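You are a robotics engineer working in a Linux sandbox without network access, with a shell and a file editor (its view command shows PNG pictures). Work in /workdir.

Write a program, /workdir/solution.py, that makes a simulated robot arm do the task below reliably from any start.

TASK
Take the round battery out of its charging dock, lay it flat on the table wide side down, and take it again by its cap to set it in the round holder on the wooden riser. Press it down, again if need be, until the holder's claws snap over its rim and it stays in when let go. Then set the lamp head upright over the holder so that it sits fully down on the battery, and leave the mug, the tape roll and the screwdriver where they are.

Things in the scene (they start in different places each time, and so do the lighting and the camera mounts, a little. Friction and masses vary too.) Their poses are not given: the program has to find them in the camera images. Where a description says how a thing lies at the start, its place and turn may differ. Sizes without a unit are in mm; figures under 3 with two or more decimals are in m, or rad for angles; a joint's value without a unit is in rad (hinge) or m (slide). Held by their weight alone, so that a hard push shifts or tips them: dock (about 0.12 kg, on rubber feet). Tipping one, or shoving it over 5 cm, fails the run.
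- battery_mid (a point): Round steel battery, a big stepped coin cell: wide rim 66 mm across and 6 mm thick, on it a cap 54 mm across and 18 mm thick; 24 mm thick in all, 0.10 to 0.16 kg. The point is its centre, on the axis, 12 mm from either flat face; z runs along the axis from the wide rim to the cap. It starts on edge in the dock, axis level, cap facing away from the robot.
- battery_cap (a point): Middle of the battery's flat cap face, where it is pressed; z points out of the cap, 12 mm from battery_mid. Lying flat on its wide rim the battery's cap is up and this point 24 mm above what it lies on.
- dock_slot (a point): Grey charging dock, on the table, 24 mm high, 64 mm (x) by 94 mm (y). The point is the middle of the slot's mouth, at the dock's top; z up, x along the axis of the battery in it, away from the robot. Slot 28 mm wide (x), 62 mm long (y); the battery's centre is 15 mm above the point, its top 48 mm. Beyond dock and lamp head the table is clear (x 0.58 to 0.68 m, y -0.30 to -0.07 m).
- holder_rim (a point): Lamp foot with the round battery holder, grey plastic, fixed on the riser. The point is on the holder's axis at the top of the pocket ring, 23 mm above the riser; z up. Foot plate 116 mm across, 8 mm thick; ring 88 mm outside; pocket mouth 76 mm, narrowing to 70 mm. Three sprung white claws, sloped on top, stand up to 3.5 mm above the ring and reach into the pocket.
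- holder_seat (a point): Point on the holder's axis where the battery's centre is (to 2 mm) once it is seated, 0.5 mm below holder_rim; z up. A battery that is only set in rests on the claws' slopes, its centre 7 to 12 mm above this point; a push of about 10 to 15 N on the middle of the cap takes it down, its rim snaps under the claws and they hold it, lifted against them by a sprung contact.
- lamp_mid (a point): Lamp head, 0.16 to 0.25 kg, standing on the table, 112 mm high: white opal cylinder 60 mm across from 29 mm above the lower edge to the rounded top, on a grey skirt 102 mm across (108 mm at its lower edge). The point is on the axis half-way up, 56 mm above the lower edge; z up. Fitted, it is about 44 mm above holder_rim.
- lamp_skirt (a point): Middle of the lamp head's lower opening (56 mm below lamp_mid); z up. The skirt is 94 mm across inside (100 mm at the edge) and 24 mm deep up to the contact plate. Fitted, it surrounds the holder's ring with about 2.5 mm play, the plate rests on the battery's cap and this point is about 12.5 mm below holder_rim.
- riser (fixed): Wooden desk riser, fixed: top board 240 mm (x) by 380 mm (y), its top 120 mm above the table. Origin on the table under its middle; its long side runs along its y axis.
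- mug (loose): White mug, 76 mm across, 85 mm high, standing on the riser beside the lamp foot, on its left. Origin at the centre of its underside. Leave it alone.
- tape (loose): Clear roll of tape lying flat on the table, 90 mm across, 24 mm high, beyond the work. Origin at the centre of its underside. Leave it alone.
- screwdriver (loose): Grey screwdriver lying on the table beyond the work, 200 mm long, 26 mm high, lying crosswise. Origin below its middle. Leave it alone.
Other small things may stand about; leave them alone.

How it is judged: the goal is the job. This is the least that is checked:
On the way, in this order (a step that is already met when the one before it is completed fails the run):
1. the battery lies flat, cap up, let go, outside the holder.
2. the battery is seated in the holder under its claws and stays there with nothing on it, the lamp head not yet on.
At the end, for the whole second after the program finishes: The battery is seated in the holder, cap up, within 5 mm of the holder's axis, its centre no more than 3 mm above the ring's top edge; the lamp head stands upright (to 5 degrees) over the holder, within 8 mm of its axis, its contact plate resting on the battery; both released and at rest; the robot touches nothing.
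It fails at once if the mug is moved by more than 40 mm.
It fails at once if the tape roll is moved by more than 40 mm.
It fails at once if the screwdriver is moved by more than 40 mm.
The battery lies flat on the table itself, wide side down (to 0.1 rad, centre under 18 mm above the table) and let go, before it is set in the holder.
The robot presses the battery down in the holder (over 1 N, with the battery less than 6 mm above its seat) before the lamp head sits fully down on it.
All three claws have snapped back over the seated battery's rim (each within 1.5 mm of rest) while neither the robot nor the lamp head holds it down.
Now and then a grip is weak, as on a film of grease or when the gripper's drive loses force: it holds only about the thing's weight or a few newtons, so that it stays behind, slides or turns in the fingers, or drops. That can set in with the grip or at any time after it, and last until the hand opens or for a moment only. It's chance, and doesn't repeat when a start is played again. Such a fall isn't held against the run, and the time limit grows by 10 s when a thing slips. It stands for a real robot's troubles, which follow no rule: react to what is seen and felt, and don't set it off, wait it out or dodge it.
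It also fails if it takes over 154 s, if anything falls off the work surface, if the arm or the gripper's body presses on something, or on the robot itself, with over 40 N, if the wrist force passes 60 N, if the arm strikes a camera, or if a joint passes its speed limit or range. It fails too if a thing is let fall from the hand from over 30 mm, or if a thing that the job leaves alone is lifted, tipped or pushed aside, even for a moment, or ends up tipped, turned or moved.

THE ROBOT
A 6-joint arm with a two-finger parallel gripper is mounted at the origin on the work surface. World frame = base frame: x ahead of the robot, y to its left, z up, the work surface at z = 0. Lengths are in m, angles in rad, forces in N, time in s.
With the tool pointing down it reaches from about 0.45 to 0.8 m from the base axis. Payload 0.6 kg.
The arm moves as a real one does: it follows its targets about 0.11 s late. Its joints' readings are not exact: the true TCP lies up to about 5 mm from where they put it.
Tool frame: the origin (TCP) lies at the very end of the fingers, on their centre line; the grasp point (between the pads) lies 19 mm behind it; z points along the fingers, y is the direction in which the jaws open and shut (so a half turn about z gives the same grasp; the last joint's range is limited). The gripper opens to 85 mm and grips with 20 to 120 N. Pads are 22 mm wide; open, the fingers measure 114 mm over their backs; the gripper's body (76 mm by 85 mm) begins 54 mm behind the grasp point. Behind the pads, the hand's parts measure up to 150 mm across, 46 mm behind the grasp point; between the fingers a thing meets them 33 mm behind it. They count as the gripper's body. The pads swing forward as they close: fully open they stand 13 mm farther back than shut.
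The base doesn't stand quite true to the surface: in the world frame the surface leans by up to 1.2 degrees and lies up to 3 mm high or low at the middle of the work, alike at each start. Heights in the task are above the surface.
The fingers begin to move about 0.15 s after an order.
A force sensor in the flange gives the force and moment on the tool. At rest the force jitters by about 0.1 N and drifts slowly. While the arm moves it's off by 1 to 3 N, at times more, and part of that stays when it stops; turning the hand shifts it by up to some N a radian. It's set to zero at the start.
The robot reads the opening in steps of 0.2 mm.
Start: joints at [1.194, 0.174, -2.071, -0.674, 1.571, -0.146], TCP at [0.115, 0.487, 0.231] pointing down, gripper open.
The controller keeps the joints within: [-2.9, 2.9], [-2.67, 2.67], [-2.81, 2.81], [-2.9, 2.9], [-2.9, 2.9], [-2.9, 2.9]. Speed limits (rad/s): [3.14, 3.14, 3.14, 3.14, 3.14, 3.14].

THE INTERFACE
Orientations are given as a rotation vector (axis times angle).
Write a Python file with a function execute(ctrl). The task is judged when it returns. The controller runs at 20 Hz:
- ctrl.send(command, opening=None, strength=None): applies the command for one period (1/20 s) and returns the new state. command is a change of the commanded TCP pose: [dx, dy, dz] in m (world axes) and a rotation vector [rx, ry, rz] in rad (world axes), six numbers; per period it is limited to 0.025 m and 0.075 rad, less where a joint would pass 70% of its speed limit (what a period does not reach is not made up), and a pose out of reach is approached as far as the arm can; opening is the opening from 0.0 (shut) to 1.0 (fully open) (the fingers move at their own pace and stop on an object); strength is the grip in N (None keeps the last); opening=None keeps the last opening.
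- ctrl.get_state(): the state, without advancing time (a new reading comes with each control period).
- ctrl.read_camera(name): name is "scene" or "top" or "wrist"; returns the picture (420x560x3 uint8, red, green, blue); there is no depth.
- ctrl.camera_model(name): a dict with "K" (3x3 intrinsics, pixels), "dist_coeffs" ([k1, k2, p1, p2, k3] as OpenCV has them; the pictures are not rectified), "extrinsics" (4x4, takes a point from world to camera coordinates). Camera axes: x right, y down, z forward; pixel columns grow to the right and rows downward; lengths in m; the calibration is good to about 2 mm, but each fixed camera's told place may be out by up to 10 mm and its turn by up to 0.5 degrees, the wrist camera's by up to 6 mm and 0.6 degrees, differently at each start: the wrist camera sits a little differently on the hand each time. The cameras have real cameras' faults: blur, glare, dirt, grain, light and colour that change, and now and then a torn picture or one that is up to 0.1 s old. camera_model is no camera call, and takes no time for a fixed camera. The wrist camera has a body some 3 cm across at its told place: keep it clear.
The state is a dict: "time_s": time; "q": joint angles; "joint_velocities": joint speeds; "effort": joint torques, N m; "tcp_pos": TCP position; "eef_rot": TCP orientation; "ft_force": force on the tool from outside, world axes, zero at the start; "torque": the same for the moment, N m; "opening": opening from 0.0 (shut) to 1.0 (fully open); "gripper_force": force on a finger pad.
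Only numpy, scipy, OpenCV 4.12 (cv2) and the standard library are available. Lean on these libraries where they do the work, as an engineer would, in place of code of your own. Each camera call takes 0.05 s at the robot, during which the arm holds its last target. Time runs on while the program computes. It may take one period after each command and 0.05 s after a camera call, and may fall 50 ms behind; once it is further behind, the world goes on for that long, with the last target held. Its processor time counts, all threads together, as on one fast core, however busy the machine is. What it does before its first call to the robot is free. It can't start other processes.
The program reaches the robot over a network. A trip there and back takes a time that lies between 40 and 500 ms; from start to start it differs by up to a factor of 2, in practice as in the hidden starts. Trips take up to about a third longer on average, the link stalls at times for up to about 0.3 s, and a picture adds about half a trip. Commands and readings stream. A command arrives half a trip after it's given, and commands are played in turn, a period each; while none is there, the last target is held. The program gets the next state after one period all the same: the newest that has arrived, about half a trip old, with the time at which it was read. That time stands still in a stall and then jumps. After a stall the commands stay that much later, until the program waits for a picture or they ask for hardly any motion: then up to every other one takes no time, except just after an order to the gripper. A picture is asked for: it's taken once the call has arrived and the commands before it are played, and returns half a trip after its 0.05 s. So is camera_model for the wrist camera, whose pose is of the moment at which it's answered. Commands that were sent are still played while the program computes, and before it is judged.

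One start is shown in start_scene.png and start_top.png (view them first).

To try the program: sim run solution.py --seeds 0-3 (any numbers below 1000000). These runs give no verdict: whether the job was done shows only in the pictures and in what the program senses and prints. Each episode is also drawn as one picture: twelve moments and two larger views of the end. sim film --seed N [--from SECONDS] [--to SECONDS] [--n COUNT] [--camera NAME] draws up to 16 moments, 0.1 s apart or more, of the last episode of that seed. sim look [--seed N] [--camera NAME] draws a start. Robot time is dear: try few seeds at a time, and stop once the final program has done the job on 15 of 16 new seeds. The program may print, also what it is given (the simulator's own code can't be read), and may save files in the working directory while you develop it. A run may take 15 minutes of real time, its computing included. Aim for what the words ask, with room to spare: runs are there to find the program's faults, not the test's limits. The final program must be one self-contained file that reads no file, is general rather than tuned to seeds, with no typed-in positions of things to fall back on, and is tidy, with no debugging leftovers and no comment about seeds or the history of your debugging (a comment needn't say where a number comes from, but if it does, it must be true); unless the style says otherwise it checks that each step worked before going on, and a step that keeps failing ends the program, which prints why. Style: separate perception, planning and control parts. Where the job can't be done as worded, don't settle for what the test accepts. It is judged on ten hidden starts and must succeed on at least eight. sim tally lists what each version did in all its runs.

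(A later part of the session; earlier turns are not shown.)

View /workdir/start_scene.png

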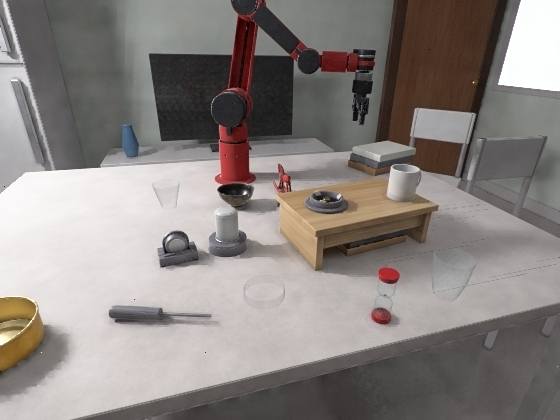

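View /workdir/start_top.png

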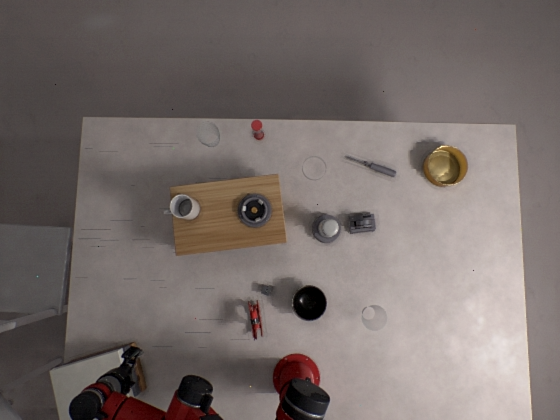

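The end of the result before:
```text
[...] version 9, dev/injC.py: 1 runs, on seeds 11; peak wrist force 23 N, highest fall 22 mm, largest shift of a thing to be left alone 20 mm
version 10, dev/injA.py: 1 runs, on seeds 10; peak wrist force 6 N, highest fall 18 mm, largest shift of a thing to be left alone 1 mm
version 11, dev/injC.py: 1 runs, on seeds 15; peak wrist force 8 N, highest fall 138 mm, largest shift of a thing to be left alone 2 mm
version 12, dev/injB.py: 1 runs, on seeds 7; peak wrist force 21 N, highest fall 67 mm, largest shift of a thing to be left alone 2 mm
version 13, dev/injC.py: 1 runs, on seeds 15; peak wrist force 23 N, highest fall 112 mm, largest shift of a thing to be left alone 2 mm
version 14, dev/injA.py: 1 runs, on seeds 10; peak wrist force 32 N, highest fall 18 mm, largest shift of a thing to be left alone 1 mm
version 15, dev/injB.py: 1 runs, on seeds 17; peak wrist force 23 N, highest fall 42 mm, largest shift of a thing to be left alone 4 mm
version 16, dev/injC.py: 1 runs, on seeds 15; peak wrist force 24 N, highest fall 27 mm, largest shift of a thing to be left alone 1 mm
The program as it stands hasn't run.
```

View /workdir/pics/film_39_17.png

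View /workdir/pics/film_38_15.png

```bash
cd /workdir && ls; python3 -m pyflakes solution.py 2>&1 | head; awk 'length>120{print FILENAME": "FNR": "length}' solution.py; python3 - <<'E'
import ast,re,collections
s=open('solution.py').read()
t=ast.parse(s)
names=set()
for n in ast.walk(t):
    if isinstance(n,(ast.FunctionDef,ast.ClassDef)): names.add(n.name)
    if isinstance(n,ast.Name) and isinstance(n.ctx,ast.Store): names.add(n.id)
    if isinstance(n,ast.alias): names.add(n.asname or n.name)
    if isinstance(n,ast.Attribute) and isinstance(n.ctx,ast.Store): names.add(n.attr)
print([n for n in names if len(re.findall(r'\b'+re.escape(n)+r'\b',s))<2])
E
```

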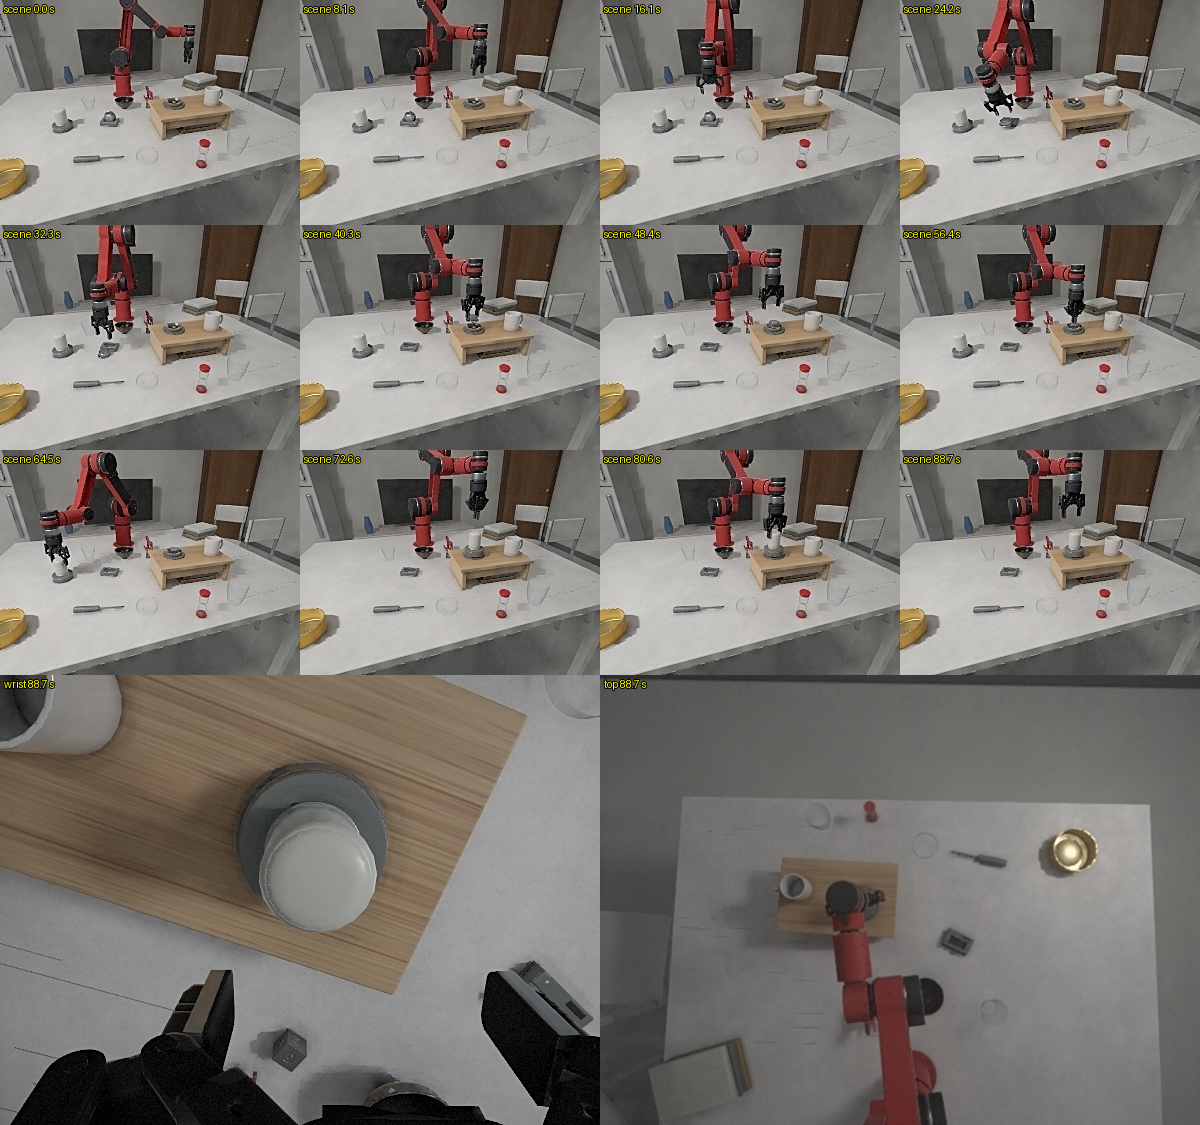

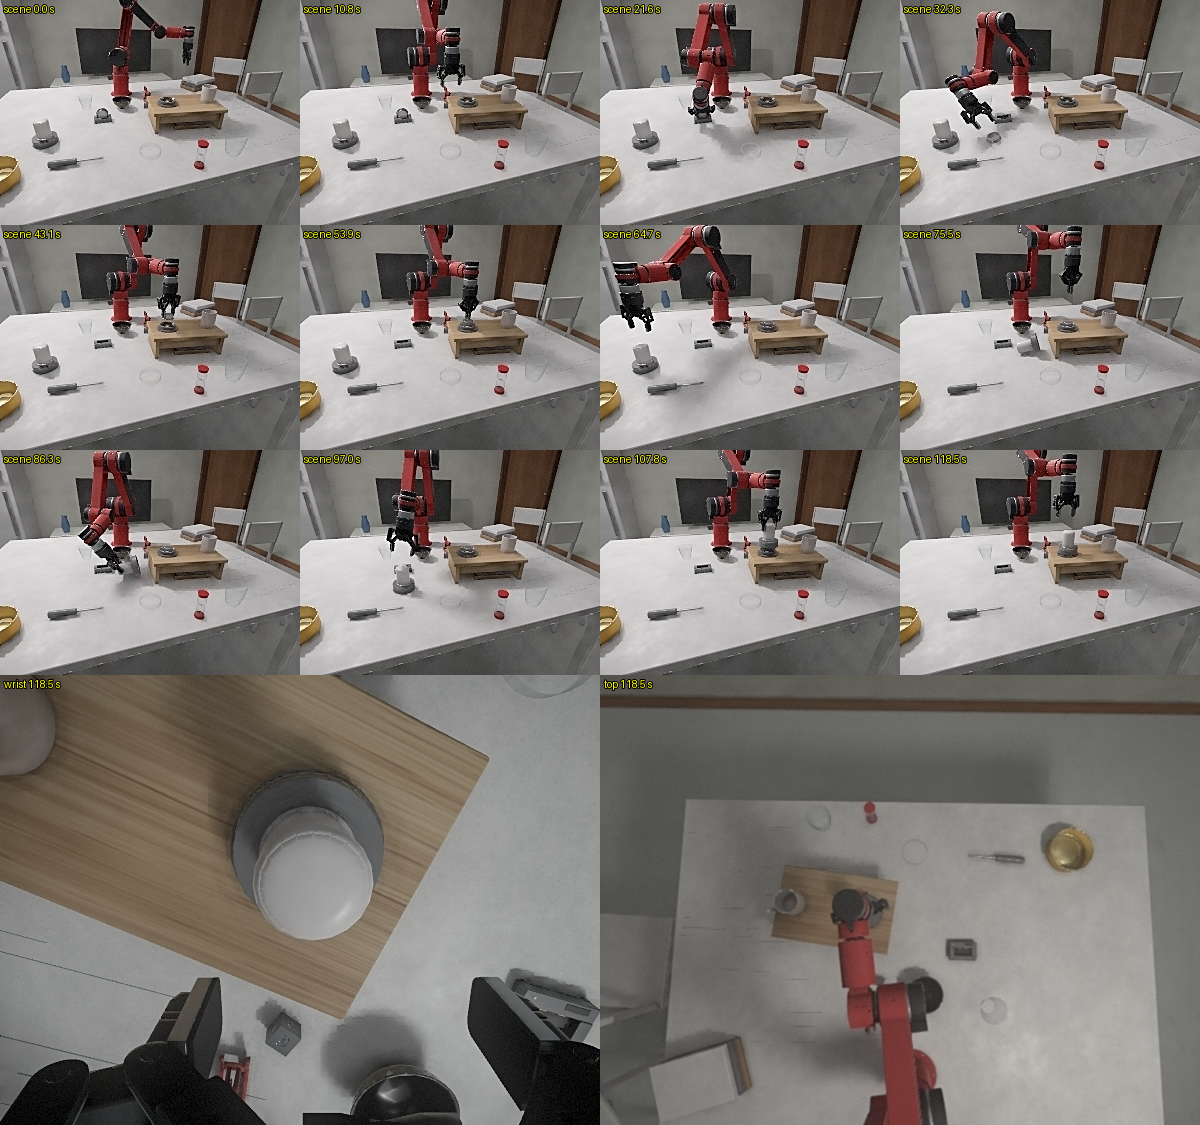

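```text
a.log
b.log
c.log
data
dev
m.png
m0.png
m1.png
m2.png
pics
solution.py
start_scene.png
start_top.png
solution.py: 685: 124
['execute']
```

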